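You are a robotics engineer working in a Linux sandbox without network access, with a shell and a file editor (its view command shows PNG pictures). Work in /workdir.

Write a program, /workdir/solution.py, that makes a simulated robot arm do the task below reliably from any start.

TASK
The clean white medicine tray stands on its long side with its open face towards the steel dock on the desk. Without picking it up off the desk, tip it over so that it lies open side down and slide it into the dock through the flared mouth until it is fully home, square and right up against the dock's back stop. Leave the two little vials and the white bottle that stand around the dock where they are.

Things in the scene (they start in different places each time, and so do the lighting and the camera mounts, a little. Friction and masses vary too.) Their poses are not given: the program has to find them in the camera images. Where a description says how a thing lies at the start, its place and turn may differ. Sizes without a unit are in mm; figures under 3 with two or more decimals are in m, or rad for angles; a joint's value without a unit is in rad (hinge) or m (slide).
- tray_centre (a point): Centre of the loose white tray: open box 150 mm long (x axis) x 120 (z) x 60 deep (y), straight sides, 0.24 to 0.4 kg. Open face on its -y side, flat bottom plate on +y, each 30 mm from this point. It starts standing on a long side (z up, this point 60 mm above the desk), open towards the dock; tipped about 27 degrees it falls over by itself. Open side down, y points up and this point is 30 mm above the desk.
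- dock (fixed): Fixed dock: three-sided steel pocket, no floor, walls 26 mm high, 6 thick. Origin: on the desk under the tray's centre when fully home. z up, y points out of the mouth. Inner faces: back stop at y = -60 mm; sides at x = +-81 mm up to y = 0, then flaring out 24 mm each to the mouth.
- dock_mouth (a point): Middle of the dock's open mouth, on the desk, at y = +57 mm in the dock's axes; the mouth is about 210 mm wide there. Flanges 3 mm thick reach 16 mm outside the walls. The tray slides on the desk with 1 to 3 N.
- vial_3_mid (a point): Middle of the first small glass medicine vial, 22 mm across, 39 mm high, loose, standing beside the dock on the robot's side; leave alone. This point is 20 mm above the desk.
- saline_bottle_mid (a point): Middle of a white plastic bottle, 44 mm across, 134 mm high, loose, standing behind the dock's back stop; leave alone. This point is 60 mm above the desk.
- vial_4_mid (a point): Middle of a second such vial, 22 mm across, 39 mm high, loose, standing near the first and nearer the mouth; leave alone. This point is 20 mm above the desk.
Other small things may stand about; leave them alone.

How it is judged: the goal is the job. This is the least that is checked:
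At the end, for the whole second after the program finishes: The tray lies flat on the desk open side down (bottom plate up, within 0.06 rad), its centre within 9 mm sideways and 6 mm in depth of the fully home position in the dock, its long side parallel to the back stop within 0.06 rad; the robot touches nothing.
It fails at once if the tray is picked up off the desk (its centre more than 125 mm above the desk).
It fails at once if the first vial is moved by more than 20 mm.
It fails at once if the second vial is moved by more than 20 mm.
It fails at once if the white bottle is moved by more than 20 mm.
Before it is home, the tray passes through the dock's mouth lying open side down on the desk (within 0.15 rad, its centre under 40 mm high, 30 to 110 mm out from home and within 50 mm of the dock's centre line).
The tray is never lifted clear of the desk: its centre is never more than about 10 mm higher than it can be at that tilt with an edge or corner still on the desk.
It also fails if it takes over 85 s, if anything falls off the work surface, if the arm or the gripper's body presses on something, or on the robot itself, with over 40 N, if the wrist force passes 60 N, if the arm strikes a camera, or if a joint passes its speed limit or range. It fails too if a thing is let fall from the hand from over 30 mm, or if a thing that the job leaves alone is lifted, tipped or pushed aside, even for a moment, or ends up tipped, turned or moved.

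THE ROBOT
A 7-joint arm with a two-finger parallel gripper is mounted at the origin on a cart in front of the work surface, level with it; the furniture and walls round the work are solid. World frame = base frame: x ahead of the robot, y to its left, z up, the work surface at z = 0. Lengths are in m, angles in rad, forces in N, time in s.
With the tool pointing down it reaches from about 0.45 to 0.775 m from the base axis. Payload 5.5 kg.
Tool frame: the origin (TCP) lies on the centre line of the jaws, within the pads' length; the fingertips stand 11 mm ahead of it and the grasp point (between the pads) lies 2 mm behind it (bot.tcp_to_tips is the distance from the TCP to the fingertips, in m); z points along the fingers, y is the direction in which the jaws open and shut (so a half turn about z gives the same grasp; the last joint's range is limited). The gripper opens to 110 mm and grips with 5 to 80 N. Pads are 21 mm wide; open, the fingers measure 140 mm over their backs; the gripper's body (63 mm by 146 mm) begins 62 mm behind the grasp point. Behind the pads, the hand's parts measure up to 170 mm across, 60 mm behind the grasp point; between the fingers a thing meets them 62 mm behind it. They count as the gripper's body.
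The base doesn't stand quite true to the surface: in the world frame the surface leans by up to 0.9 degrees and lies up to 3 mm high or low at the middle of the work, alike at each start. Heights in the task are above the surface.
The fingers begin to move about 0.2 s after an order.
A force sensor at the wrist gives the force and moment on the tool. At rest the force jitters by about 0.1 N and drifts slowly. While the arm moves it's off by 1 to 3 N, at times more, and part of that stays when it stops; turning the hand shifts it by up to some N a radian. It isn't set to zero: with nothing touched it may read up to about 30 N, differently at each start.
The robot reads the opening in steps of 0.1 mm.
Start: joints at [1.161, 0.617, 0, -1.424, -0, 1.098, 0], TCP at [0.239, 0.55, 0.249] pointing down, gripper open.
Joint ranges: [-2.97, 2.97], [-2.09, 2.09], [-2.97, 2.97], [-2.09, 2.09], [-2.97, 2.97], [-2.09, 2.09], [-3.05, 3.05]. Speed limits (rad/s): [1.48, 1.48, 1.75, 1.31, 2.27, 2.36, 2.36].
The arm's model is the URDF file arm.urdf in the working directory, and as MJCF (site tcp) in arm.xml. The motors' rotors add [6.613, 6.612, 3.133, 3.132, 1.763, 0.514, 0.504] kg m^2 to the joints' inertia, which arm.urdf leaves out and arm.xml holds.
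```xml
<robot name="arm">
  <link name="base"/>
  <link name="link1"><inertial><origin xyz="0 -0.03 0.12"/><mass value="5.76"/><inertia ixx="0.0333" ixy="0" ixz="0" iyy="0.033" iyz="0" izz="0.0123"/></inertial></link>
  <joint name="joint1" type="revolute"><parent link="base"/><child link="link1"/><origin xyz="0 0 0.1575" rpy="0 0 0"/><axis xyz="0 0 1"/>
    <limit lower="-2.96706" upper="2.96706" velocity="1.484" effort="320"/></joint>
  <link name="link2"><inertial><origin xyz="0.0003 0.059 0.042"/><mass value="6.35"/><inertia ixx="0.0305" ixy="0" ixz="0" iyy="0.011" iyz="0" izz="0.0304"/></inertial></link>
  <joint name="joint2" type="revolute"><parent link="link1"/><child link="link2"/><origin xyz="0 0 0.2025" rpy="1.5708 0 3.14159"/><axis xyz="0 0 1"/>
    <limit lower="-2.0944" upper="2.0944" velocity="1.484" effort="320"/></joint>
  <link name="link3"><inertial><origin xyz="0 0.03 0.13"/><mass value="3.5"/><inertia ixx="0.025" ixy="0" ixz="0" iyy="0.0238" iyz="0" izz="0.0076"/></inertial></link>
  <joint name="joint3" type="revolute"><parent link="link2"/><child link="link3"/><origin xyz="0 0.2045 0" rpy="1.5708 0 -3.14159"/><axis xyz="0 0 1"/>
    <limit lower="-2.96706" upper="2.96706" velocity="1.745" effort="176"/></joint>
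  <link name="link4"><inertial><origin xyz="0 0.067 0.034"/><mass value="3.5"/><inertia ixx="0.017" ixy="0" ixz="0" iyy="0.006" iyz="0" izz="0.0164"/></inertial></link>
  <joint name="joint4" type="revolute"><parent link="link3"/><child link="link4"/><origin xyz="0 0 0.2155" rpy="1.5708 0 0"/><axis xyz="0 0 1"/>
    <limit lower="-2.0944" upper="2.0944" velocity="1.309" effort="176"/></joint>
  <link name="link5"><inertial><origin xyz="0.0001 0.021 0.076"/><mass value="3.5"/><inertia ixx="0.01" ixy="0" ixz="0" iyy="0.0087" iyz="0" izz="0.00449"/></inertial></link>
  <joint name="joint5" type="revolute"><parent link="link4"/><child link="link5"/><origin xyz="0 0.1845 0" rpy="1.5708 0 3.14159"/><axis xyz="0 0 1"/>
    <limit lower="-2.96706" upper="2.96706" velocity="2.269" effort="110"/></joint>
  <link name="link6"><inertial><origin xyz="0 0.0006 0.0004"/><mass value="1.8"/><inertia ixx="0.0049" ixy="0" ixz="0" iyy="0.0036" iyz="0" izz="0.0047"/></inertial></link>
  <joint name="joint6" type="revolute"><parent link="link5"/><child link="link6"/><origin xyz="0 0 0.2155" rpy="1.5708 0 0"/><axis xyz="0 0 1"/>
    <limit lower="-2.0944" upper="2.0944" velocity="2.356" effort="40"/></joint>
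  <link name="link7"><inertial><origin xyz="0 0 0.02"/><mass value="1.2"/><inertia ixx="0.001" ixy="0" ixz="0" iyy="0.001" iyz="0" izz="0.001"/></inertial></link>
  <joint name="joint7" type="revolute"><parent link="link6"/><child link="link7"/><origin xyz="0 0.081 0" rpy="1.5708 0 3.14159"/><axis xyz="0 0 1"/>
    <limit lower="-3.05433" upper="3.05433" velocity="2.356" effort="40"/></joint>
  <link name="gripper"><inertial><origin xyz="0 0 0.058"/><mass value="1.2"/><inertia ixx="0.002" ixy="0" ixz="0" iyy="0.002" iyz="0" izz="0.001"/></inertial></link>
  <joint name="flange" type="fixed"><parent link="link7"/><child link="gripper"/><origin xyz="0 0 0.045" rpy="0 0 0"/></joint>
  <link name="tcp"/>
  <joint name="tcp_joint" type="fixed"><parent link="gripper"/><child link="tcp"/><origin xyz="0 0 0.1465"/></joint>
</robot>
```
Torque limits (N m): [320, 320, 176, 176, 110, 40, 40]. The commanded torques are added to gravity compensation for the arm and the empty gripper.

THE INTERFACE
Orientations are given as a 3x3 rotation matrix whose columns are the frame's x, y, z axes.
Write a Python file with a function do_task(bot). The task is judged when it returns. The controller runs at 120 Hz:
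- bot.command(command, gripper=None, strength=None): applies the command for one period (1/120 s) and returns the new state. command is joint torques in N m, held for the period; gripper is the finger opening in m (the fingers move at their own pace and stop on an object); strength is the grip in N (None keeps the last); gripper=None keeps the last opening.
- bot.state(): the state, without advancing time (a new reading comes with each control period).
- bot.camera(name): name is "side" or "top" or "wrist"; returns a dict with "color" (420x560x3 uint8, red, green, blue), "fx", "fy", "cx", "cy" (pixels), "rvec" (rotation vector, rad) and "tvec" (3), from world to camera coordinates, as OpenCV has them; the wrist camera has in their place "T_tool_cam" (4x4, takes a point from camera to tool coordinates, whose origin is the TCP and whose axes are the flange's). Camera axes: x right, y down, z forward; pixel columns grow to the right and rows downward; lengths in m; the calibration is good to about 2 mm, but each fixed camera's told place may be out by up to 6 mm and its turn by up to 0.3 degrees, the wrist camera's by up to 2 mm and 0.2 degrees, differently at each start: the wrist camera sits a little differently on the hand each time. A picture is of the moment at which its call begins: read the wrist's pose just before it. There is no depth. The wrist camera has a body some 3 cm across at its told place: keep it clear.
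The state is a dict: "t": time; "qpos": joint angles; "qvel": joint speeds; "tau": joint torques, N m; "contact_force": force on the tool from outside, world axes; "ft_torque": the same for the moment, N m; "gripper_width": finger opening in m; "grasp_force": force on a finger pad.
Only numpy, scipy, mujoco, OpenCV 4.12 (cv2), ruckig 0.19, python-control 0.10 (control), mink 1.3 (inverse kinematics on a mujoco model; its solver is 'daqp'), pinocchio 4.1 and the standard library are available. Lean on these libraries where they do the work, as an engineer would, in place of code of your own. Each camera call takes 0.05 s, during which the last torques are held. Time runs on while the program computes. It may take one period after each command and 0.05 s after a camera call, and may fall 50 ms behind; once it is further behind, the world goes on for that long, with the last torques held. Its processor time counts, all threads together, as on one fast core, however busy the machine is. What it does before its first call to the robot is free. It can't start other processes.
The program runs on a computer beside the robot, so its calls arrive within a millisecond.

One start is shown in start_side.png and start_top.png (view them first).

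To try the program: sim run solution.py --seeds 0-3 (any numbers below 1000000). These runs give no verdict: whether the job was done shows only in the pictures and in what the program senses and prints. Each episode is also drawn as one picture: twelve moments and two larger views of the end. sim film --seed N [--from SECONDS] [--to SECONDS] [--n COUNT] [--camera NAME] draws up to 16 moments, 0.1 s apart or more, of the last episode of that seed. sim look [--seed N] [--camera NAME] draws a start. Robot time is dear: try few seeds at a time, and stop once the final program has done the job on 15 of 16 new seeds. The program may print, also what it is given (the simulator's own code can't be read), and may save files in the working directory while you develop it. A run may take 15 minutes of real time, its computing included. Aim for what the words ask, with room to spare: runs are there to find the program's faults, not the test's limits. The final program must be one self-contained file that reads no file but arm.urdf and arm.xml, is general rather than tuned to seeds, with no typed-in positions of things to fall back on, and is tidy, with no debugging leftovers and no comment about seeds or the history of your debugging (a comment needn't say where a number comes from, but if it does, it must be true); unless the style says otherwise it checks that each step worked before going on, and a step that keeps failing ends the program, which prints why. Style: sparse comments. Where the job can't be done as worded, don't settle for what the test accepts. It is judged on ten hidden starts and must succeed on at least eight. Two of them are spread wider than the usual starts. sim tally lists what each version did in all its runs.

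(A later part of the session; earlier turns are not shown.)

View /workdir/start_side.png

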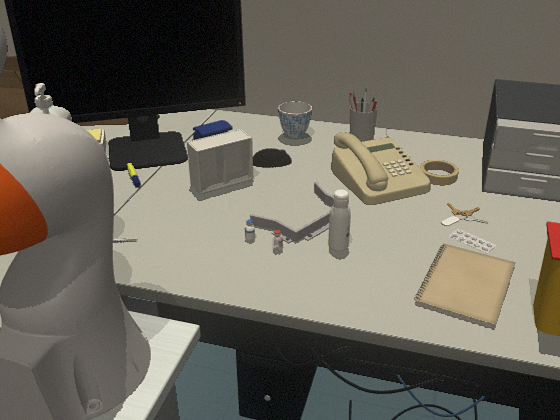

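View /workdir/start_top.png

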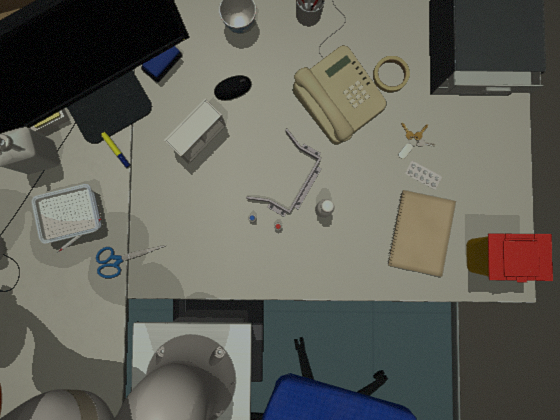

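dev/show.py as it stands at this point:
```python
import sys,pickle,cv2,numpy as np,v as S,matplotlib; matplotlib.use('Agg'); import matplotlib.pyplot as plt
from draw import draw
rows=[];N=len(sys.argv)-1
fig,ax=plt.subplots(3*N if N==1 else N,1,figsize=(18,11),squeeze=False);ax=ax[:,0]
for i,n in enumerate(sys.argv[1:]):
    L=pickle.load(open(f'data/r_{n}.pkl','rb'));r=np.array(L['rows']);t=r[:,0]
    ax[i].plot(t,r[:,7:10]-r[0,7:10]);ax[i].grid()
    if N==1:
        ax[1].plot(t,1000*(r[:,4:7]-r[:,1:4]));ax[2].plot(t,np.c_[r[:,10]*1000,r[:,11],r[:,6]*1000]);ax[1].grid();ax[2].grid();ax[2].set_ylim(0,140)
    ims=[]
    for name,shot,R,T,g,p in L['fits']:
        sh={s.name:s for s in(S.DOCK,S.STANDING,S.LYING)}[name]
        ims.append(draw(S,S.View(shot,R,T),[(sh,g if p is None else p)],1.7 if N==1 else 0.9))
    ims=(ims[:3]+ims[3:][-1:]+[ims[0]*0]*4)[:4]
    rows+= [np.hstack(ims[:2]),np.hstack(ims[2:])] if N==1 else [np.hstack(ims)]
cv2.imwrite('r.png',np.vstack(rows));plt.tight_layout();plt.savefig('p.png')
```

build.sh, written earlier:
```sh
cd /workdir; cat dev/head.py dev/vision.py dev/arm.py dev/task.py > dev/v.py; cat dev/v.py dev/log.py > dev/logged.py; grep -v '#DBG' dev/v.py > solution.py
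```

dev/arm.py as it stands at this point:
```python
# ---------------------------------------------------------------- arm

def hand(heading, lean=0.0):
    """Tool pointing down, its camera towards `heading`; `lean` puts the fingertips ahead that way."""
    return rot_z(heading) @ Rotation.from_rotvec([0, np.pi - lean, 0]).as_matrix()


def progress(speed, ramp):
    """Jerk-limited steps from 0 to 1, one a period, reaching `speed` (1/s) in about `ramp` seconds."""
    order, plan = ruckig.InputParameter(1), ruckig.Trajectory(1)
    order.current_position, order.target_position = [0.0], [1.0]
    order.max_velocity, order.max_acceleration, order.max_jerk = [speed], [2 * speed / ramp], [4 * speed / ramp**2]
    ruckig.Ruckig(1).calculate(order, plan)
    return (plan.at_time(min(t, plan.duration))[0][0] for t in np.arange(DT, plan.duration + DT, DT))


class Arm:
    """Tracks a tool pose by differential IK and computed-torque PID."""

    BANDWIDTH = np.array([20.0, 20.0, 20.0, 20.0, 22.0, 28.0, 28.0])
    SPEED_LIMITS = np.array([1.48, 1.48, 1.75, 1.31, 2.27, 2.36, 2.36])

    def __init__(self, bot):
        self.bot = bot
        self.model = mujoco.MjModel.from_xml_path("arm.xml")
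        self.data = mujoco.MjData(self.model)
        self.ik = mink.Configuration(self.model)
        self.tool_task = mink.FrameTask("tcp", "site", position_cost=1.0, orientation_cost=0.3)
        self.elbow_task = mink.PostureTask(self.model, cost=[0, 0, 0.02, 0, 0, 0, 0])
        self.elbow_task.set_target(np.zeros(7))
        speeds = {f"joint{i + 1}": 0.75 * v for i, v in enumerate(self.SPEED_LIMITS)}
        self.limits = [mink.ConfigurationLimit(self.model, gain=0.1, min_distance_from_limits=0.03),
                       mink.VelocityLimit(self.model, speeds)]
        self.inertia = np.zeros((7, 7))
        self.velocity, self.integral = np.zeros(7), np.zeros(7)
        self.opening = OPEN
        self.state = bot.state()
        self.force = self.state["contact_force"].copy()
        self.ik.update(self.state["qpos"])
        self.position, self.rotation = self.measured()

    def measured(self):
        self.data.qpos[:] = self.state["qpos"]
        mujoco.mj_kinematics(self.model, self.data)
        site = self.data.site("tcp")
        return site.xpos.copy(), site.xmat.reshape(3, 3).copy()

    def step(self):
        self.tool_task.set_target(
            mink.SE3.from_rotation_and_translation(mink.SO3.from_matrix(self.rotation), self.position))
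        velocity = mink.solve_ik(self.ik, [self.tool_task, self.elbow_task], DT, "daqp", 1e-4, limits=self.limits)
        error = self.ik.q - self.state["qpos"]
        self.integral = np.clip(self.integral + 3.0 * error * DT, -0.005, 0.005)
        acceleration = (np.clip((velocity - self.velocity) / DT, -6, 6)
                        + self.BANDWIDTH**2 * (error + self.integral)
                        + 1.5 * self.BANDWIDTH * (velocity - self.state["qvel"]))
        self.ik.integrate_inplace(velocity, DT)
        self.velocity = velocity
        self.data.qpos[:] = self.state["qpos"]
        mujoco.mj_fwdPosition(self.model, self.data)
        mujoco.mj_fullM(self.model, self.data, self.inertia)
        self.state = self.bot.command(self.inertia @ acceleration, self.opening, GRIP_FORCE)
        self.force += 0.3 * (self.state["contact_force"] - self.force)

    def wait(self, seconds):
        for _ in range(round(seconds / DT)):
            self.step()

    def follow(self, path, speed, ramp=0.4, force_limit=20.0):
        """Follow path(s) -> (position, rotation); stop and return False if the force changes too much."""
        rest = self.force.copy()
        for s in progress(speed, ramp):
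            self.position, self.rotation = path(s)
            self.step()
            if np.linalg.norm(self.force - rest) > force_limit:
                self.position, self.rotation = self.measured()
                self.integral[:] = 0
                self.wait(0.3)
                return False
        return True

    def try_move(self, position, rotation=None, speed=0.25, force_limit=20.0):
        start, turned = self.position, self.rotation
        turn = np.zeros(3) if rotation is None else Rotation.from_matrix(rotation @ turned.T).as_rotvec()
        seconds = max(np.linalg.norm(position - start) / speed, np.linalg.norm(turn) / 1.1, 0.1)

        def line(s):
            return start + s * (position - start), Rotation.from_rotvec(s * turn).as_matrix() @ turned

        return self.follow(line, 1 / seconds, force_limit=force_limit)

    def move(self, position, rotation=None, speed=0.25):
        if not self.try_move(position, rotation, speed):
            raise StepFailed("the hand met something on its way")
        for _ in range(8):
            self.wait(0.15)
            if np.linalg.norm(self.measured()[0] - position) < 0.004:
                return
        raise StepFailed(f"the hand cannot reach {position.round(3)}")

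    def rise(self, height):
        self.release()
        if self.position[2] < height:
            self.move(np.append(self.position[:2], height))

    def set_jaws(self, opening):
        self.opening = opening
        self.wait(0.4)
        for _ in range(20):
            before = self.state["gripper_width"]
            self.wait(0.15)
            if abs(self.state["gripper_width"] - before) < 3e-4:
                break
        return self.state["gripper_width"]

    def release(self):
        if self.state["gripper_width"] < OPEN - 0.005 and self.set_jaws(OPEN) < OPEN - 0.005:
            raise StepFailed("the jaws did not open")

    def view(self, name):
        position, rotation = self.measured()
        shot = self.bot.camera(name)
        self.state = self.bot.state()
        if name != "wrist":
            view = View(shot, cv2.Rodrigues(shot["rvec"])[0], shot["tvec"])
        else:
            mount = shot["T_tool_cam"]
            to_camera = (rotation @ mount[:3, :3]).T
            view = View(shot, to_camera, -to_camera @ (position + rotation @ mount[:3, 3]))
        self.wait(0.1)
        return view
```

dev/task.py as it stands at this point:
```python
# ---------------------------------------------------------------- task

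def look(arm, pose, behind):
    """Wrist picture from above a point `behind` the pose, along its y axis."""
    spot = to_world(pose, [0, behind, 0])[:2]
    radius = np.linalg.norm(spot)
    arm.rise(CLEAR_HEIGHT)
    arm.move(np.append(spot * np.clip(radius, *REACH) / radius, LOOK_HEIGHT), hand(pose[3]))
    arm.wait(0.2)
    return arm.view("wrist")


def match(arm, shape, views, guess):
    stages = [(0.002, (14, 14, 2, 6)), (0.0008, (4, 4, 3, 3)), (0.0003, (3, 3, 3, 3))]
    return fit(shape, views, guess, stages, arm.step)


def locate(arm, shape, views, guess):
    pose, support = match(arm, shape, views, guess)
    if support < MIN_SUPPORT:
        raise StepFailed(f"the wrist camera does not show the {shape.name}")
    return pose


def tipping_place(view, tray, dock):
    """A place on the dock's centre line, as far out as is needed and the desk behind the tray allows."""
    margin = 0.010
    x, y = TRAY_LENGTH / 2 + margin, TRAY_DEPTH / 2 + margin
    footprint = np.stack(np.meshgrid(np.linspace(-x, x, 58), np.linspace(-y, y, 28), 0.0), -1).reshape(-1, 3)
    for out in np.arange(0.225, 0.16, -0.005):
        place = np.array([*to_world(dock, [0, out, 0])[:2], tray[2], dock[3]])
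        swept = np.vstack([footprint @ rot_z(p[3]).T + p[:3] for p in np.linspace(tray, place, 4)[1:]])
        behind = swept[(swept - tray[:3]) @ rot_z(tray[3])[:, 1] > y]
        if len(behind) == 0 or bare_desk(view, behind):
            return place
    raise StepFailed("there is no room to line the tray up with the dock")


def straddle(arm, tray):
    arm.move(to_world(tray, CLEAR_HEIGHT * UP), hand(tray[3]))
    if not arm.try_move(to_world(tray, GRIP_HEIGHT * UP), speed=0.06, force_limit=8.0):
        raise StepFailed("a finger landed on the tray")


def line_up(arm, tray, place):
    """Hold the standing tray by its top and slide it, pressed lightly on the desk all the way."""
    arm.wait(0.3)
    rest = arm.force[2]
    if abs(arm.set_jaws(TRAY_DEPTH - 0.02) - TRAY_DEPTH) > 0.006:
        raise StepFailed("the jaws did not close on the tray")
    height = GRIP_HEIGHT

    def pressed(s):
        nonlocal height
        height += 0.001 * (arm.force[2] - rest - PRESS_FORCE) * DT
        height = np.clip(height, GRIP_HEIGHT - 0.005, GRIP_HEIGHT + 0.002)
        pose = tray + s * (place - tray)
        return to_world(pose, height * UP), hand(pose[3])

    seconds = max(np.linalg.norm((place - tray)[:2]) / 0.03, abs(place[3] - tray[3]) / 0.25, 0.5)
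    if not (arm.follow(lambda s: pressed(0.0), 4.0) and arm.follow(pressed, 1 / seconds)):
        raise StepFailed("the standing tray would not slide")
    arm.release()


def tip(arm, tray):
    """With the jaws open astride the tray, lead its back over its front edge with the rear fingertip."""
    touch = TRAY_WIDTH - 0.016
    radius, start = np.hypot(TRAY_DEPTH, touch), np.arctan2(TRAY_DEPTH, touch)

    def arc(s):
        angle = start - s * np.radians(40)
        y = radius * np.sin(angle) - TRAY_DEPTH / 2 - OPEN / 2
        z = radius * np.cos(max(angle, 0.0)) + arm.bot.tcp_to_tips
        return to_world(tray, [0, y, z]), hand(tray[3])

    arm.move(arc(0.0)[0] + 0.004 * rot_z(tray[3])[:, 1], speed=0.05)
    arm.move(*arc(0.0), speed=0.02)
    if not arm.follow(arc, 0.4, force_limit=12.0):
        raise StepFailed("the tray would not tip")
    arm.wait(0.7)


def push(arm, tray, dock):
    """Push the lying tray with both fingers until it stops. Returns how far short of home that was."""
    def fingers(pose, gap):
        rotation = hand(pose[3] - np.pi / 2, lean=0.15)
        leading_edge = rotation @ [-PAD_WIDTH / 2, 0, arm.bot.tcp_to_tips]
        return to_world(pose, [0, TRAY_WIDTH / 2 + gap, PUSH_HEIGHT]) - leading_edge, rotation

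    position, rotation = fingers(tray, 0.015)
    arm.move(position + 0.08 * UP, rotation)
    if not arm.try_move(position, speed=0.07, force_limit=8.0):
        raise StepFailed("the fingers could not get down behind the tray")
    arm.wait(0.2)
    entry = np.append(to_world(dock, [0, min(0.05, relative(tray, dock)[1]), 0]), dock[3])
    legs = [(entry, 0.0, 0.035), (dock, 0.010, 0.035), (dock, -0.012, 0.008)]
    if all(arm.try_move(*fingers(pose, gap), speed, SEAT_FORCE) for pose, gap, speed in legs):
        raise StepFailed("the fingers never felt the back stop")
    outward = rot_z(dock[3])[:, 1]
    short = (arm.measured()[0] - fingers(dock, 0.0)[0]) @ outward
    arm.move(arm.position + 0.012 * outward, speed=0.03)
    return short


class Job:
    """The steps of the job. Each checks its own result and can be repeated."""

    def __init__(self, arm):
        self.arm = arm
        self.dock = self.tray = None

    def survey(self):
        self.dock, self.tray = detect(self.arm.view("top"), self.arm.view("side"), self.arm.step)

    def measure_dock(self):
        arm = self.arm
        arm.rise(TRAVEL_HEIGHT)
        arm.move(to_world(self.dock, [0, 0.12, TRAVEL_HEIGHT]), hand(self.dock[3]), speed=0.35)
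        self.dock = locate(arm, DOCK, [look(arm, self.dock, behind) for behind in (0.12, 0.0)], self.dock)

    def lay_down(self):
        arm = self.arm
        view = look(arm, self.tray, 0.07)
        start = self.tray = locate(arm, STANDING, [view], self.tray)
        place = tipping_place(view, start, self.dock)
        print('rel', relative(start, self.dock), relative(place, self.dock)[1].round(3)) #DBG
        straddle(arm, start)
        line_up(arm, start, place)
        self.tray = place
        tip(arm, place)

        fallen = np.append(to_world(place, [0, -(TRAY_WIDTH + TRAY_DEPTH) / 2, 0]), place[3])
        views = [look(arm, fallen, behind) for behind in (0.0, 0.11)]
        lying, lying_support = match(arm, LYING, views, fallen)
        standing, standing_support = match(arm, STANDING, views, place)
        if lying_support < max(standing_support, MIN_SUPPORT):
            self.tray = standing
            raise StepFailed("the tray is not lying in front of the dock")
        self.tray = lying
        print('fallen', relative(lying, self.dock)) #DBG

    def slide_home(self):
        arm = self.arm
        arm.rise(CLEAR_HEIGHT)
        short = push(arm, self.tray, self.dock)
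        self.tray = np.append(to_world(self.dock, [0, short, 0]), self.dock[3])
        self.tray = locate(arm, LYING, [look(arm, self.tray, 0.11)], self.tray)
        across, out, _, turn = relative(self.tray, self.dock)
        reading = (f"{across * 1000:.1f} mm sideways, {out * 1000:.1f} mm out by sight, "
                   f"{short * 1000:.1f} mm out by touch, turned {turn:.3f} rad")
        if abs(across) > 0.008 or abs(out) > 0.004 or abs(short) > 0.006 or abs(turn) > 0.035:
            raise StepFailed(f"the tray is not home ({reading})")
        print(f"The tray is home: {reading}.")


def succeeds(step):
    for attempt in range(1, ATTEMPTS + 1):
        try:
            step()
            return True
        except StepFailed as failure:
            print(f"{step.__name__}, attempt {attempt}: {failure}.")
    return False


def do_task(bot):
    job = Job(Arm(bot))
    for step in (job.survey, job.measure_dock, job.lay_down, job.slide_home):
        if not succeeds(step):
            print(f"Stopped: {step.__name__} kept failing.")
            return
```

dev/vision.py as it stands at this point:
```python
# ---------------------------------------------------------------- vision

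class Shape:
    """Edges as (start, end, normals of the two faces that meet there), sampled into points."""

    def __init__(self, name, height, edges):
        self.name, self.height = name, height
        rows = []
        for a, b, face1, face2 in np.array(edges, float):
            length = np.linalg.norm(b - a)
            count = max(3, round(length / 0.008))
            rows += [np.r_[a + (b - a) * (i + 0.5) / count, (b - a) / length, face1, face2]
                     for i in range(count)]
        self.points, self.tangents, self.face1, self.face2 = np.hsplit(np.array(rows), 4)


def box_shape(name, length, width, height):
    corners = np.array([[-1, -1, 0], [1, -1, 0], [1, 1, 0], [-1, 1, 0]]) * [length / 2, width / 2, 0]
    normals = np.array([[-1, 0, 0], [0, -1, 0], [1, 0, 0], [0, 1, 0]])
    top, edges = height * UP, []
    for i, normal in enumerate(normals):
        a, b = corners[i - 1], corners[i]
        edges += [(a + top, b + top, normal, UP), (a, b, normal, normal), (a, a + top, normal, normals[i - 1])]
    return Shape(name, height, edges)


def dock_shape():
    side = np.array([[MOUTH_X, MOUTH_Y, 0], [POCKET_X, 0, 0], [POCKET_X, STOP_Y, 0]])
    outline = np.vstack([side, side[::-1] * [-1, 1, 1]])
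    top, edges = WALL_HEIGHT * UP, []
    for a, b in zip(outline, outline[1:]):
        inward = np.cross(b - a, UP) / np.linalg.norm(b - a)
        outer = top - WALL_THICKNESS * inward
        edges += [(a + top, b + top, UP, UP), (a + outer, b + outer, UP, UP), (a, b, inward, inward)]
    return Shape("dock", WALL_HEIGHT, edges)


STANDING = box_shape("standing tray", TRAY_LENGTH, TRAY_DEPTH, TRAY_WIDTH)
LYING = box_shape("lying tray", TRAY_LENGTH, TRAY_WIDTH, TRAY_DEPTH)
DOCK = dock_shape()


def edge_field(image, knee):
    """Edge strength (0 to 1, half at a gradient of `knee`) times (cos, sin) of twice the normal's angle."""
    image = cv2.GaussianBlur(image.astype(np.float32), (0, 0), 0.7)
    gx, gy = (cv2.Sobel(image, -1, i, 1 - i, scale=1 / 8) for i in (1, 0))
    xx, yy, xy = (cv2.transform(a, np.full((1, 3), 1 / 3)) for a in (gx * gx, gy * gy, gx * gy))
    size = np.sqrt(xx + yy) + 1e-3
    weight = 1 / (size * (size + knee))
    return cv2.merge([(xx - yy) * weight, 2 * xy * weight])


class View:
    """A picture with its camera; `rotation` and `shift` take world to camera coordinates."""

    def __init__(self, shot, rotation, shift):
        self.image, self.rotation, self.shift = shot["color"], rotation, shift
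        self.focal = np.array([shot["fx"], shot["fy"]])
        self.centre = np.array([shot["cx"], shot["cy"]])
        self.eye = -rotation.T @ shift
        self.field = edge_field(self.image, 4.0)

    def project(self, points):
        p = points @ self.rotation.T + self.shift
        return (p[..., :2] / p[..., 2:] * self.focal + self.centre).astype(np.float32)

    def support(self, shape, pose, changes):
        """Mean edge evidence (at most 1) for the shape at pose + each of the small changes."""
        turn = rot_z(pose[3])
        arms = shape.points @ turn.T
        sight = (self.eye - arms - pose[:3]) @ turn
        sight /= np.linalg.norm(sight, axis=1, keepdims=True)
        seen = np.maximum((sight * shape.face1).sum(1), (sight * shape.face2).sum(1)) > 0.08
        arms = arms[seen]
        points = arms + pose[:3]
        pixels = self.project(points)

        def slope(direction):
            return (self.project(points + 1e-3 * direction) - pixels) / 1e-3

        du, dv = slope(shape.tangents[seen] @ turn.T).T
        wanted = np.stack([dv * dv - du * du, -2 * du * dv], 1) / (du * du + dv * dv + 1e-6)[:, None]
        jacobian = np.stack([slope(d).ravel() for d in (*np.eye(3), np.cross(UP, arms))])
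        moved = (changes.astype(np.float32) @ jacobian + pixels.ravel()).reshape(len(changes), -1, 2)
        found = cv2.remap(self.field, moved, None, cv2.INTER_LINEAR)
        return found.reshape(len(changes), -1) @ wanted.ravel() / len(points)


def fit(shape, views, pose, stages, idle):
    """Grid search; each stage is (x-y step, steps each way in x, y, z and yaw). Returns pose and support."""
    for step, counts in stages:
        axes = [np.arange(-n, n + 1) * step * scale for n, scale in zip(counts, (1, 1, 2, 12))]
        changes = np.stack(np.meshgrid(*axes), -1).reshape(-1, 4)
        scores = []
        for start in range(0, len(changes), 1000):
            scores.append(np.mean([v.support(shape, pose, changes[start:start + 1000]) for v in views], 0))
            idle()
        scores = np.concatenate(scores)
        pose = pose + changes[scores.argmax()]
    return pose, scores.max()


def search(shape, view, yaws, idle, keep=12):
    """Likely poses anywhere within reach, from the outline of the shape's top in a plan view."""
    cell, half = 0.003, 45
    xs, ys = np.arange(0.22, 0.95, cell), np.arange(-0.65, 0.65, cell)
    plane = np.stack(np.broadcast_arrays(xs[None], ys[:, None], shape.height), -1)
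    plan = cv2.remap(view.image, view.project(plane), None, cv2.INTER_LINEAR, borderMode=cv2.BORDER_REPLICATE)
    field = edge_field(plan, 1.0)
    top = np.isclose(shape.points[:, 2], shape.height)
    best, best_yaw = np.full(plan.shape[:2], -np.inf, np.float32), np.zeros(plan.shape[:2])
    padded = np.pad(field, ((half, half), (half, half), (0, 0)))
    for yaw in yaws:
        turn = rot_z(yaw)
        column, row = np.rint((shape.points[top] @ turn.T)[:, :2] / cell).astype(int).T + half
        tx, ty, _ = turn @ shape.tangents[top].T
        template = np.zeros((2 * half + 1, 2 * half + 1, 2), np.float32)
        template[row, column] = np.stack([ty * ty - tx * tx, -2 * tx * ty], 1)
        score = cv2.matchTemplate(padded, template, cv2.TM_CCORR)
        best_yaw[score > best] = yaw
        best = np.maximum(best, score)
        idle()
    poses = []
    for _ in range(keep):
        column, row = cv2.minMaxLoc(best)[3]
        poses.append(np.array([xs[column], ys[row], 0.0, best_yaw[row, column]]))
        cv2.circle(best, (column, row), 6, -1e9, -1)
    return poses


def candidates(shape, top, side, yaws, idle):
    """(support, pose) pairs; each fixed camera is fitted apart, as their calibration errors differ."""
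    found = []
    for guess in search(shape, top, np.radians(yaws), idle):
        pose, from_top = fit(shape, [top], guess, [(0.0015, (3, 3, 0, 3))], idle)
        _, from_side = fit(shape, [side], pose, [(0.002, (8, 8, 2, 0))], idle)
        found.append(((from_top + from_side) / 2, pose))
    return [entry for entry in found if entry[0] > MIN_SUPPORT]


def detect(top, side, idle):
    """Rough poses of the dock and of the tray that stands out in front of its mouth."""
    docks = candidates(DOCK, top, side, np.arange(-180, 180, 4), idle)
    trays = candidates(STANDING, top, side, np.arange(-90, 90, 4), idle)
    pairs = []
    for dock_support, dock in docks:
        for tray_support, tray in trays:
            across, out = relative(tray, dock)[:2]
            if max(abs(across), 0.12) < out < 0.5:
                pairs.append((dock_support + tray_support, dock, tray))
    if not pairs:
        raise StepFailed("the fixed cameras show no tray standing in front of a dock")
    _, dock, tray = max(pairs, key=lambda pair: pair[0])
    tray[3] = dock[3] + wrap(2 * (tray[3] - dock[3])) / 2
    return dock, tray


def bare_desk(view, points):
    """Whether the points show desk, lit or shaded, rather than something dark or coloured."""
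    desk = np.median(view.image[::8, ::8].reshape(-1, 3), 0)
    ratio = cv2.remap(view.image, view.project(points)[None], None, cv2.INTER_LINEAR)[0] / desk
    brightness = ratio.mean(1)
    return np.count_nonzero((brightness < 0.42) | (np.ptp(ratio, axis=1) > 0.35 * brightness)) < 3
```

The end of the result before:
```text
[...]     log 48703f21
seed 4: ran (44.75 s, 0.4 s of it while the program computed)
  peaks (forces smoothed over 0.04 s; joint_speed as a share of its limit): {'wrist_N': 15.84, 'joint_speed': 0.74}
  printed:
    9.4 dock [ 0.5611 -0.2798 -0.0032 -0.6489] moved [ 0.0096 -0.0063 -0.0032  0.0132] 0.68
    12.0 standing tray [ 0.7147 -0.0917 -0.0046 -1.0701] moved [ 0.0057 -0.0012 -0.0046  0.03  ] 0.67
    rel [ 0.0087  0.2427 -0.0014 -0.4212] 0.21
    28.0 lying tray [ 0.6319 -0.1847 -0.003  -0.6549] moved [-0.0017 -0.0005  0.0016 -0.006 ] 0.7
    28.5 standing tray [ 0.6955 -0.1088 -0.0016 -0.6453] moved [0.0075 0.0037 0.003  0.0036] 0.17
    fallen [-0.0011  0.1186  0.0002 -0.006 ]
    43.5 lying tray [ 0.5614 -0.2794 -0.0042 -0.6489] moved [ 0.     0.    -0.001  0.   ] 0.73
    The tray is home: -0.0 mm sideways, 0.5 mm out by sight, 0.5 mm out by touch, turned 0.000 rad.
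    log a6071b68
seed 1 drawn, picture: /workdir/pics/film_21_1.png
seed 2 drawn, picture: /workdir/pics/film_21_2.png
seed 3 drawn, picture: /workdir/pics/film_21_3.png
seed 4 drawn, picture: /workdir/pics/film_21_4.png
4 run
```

```bash
cd /workdir/dev; python3 show.py f65f2396 a34b94cb 48703f21 a6071b68; cd ..; sim film --seed 4 --from 14.5 --to 24.5 --n 16 --camera wrist; cp $(ls -t pics/* | head -1) dev/f1.png; sim film --seed 4 --from 20.5 --to 23.5 --n 12 --camera side;cp $(ls -t pics/* | head -1) dev/f2.png
```

View /workdir/dev/r.png

View /workdir/dev/p.png

View /workdir/dev/f1.png

View /workdir/dev/f2.png

```text
picture: /workdir/pics/part_0_4.png
picture: /workdir/pics/part_1_4.png
```

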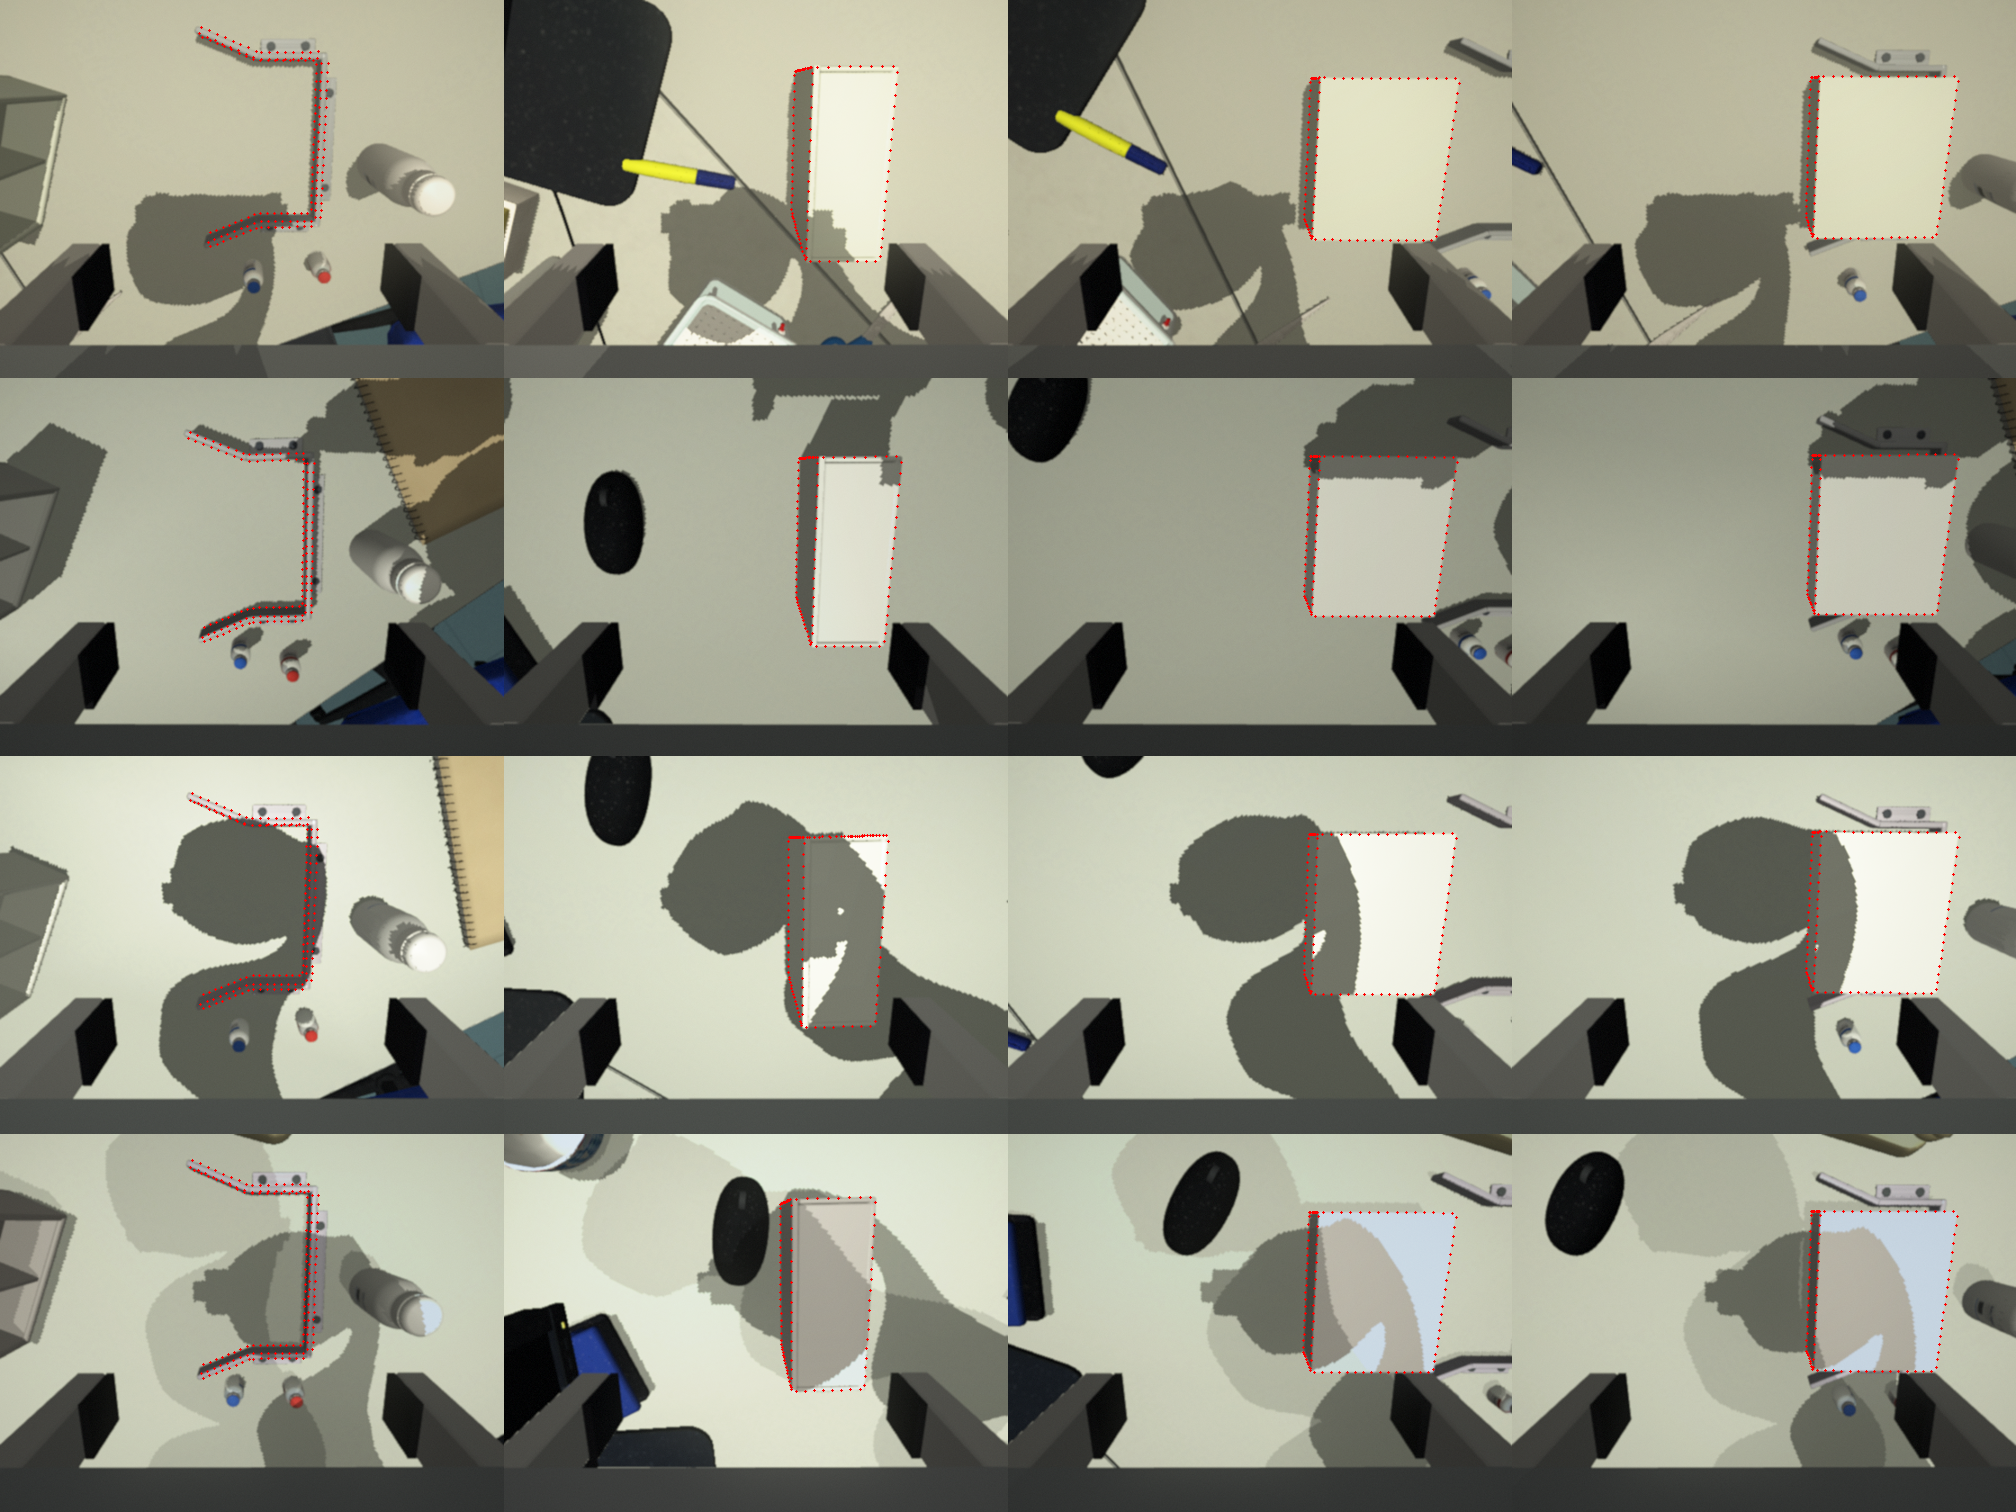

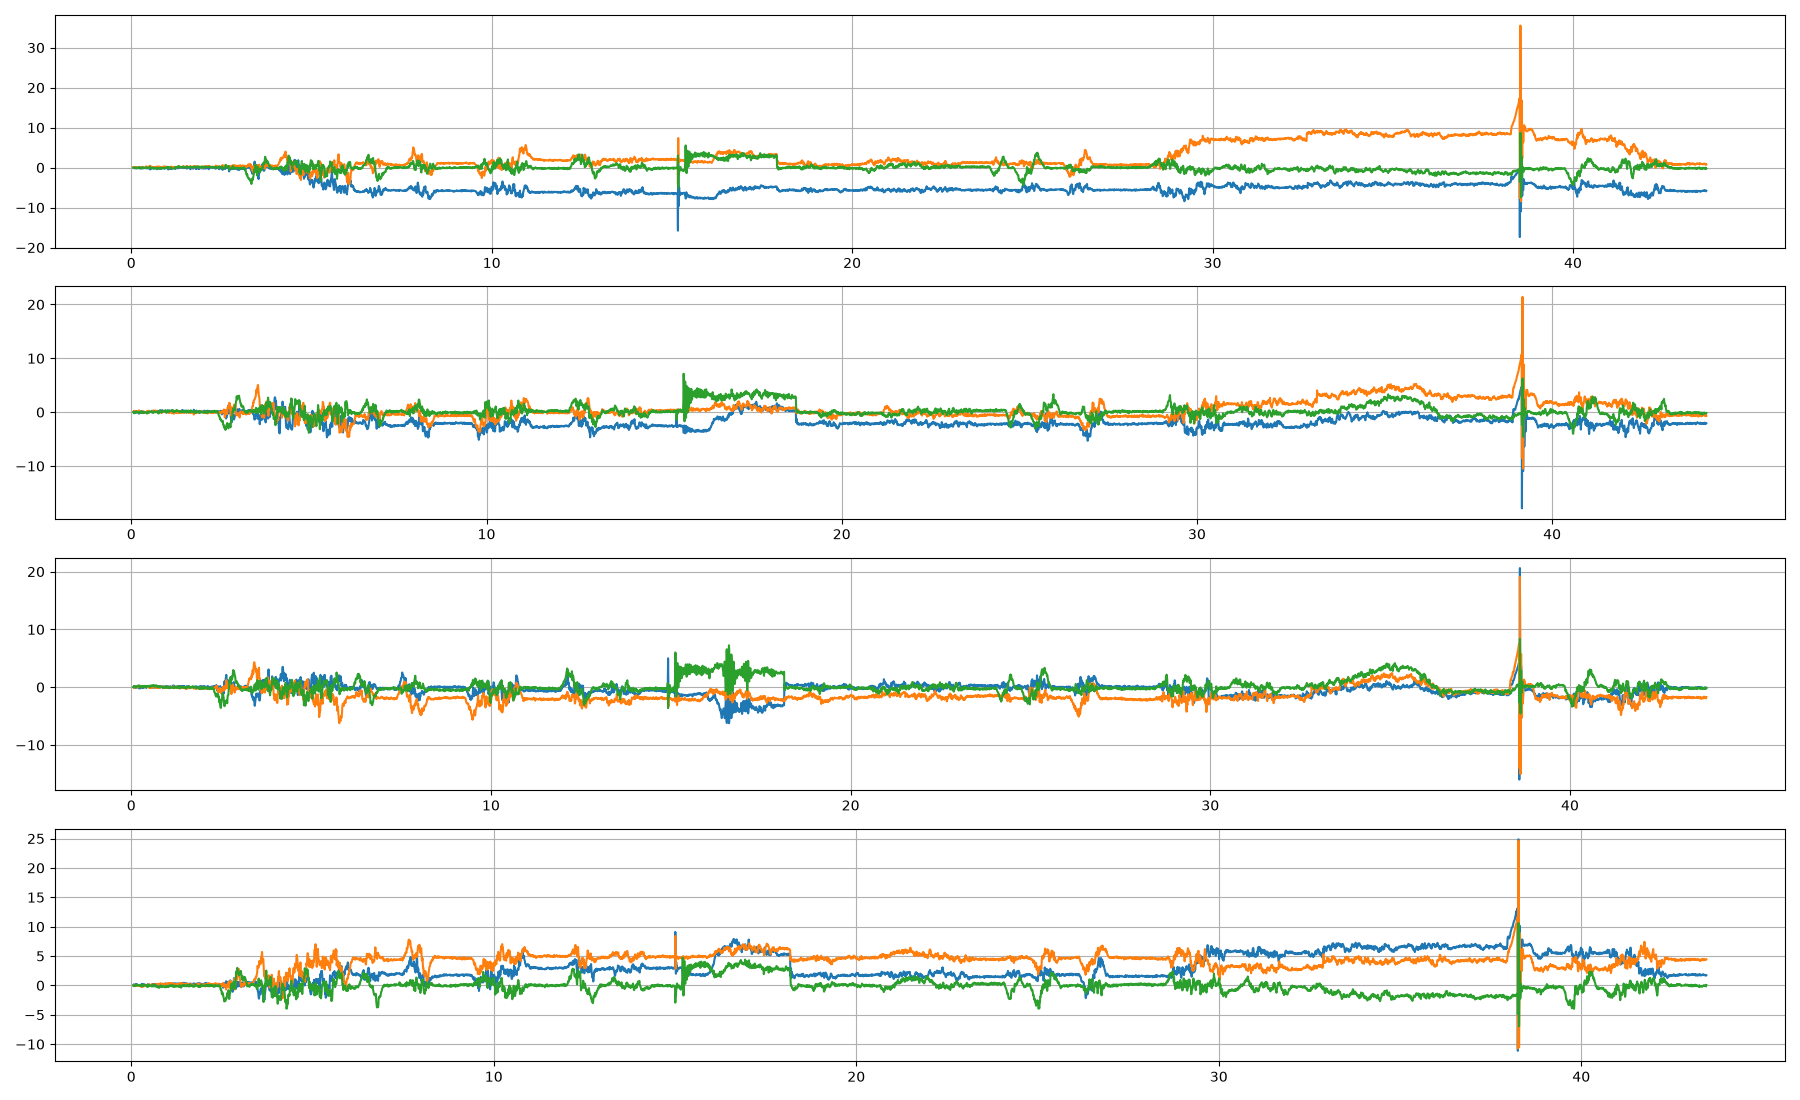

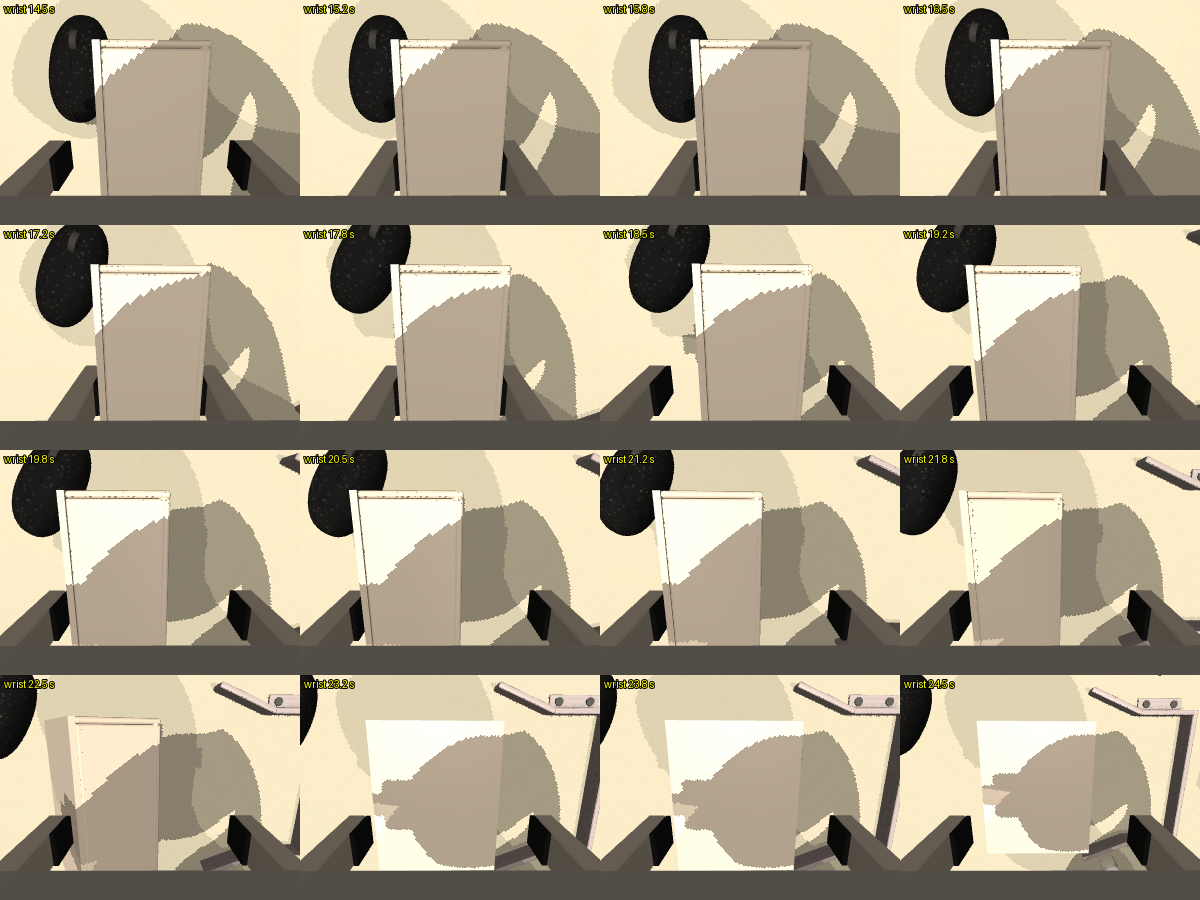

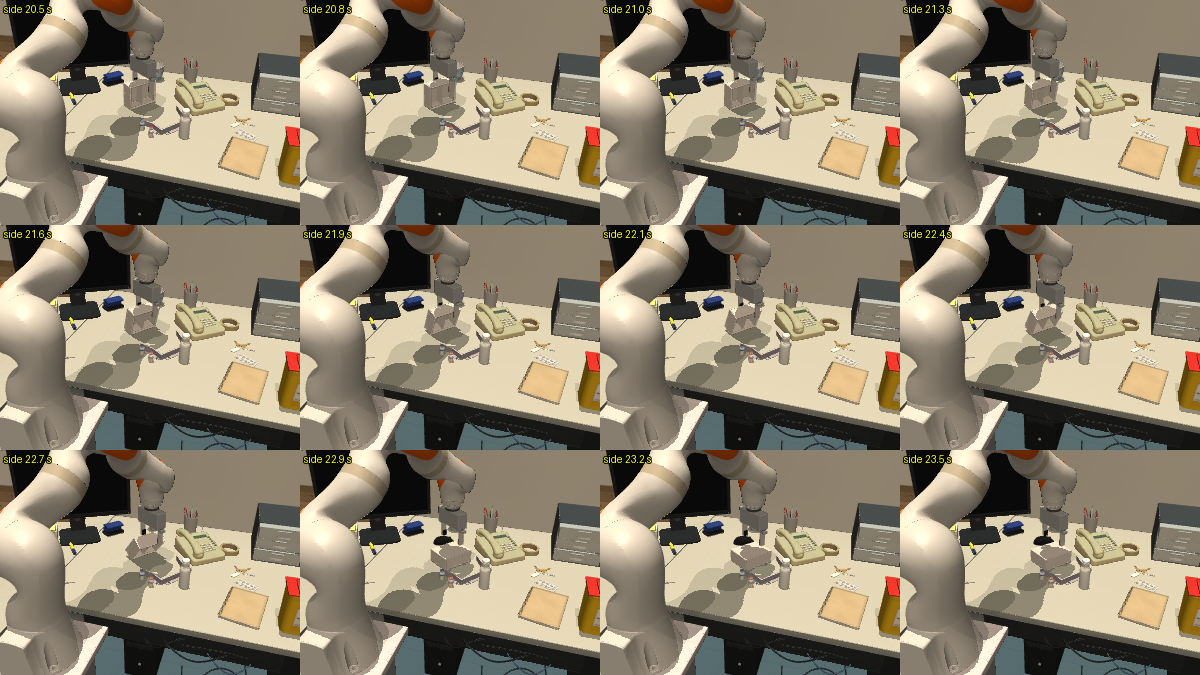

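```bash
cd /workdir; python3 - <<'E'
def sub(s,a,b):
    assert a in s,a
    return s.replace(a,b)
s=open('dev/arm.py').read()
s=sub(s,'''                self.position, self.rotation = self.measured()
                self.integral[:] = 0
''','''                self.hold_here()
''')
s=sub(s,"        self.velocity, self.integral = np.zeros(7), np.zeros(7)\n","")
s=sub(s,'''        self.ik.update(self.state["qpos"])
''','''        self.hold_here()

    def hold_here(self):
        self.ik.update(self.state["qpos"])
        self.velocity, self.integral = np.zeros(7), np.zeros(7)
''')
open('dev/arm.py','w').write(s)
s=open('dev/task.py').read()
s=sub(s,'''    entry = np.append(to_world(dock, [0, min(0.05, relative(tray, dock)[1]), 0]), dock[3])
    legs = [(entry, 0.0, 0.035), (dock, 0.010, 0.035), (dock, -0.012, 0.008)]
''','''    # The fingers rise a little as they go: sinking would wedge the tray against the desk.
    home = dock + [0, 0, 0.001, 0]
    entry = np.append(to_world(home, [0, min(0.05, relative(tray, dock)[1]), 0]), dock[3])
    legs = [(entry, 0.008, 0.035), (home, 0.008, 0.035), (home, -0.012, 0.008)]
''')
open('dev/task.py','w').write(s)
s=open('dev/vision.py').read()
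s=sub(s,"brightness < 0.42","brightness < 0.33")
open('dev/vision.py','w').write(s)
E
sh dev/build.sh; cd dev; cat > t2.py <<'E'
import glob,pickle,cv2,numpy as np,v as S
np.set_printoptions(precision=3,suppress=True)
idle=lambda:None
for f in sorted(glob.glob('data/p_*')):
    d=pickle.load(open(f,'rb'))
    top,side=(S.View(d[n],cv2.Rodrigues(d[n]['rvec'])[0],d[n]['tvec']) for n in('top','side'))
    dock,tray=S.detect(top,side,idle)
    o=[]
    for i,(s,p) in enumerate(S.candidates(S.DOCK,top,side,np.arange(-180,180,4),idle)):
        a,b=S.relative(tray,p)[:2]
        if max(abs(a),.12)<b<.5:o.append((i,round(float(s),2),int(1000*np.linalg.norm((p-dock)[:2])),round(float(S.wrap(p[3]-dock[3])),2)))
    print(o)
ims=[]
for f in sorted(glob.glob('data/r_*')):
    im=pickle.load(open(f,'rb'))['fits'][1][1]['color'].copy()
    r=im/np.median(im[::8,::8].reshape(-1,3),0);b=r.mean(2);m=(b<.33)|(np.ptp(r,axis=2)>.35*b);im[m]=(255,0,0);ims.append(im[...,::-1])
cv2.imwrite('r.png',cv2.resize(np.hstack(ims),None,fx=.7,fy=.7))
E
python3 t2.py
```

View /workdir/dev/r.png

```text
[(0, 0.52, 0, 0.0)]
[(0, 0.55, 0, 0.0), (6, 0.43, 14, -0.04)]
[(0, 0.63, 0, 0.0), (3, 0.57, 14, 0.0)]
[(0, 0.62, 0, 0.0)]
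[(0, 0.58, 0, 0.0), (1, 0.53, 22, 0.0)]
[(0, 0.56, 0, 0.0), (2, 0.55, 13, 0.05), (4, 0.5, 12, 0.02)]
[(0, 0.59, 0, 0.0), (4, 0.47, 7, -0.04)]
[(0, 0.68, 0, 0.0)]
[(1, 0.65, 0, 0.0)]
[(1, 0.5, 0, 0.0)]
[(0, 0.46, 0, 0.0), (5, 0.37, 362, 2.78)]
[(0, 0.66, 0, 0.0)]
[(1, 0.6, 0, 0.0)]
[(0, 0.65, 0, 0.0)]
[(0, 0.53, 0, 0.0)]
[(0, 0.53, 0, 0.0)]
```

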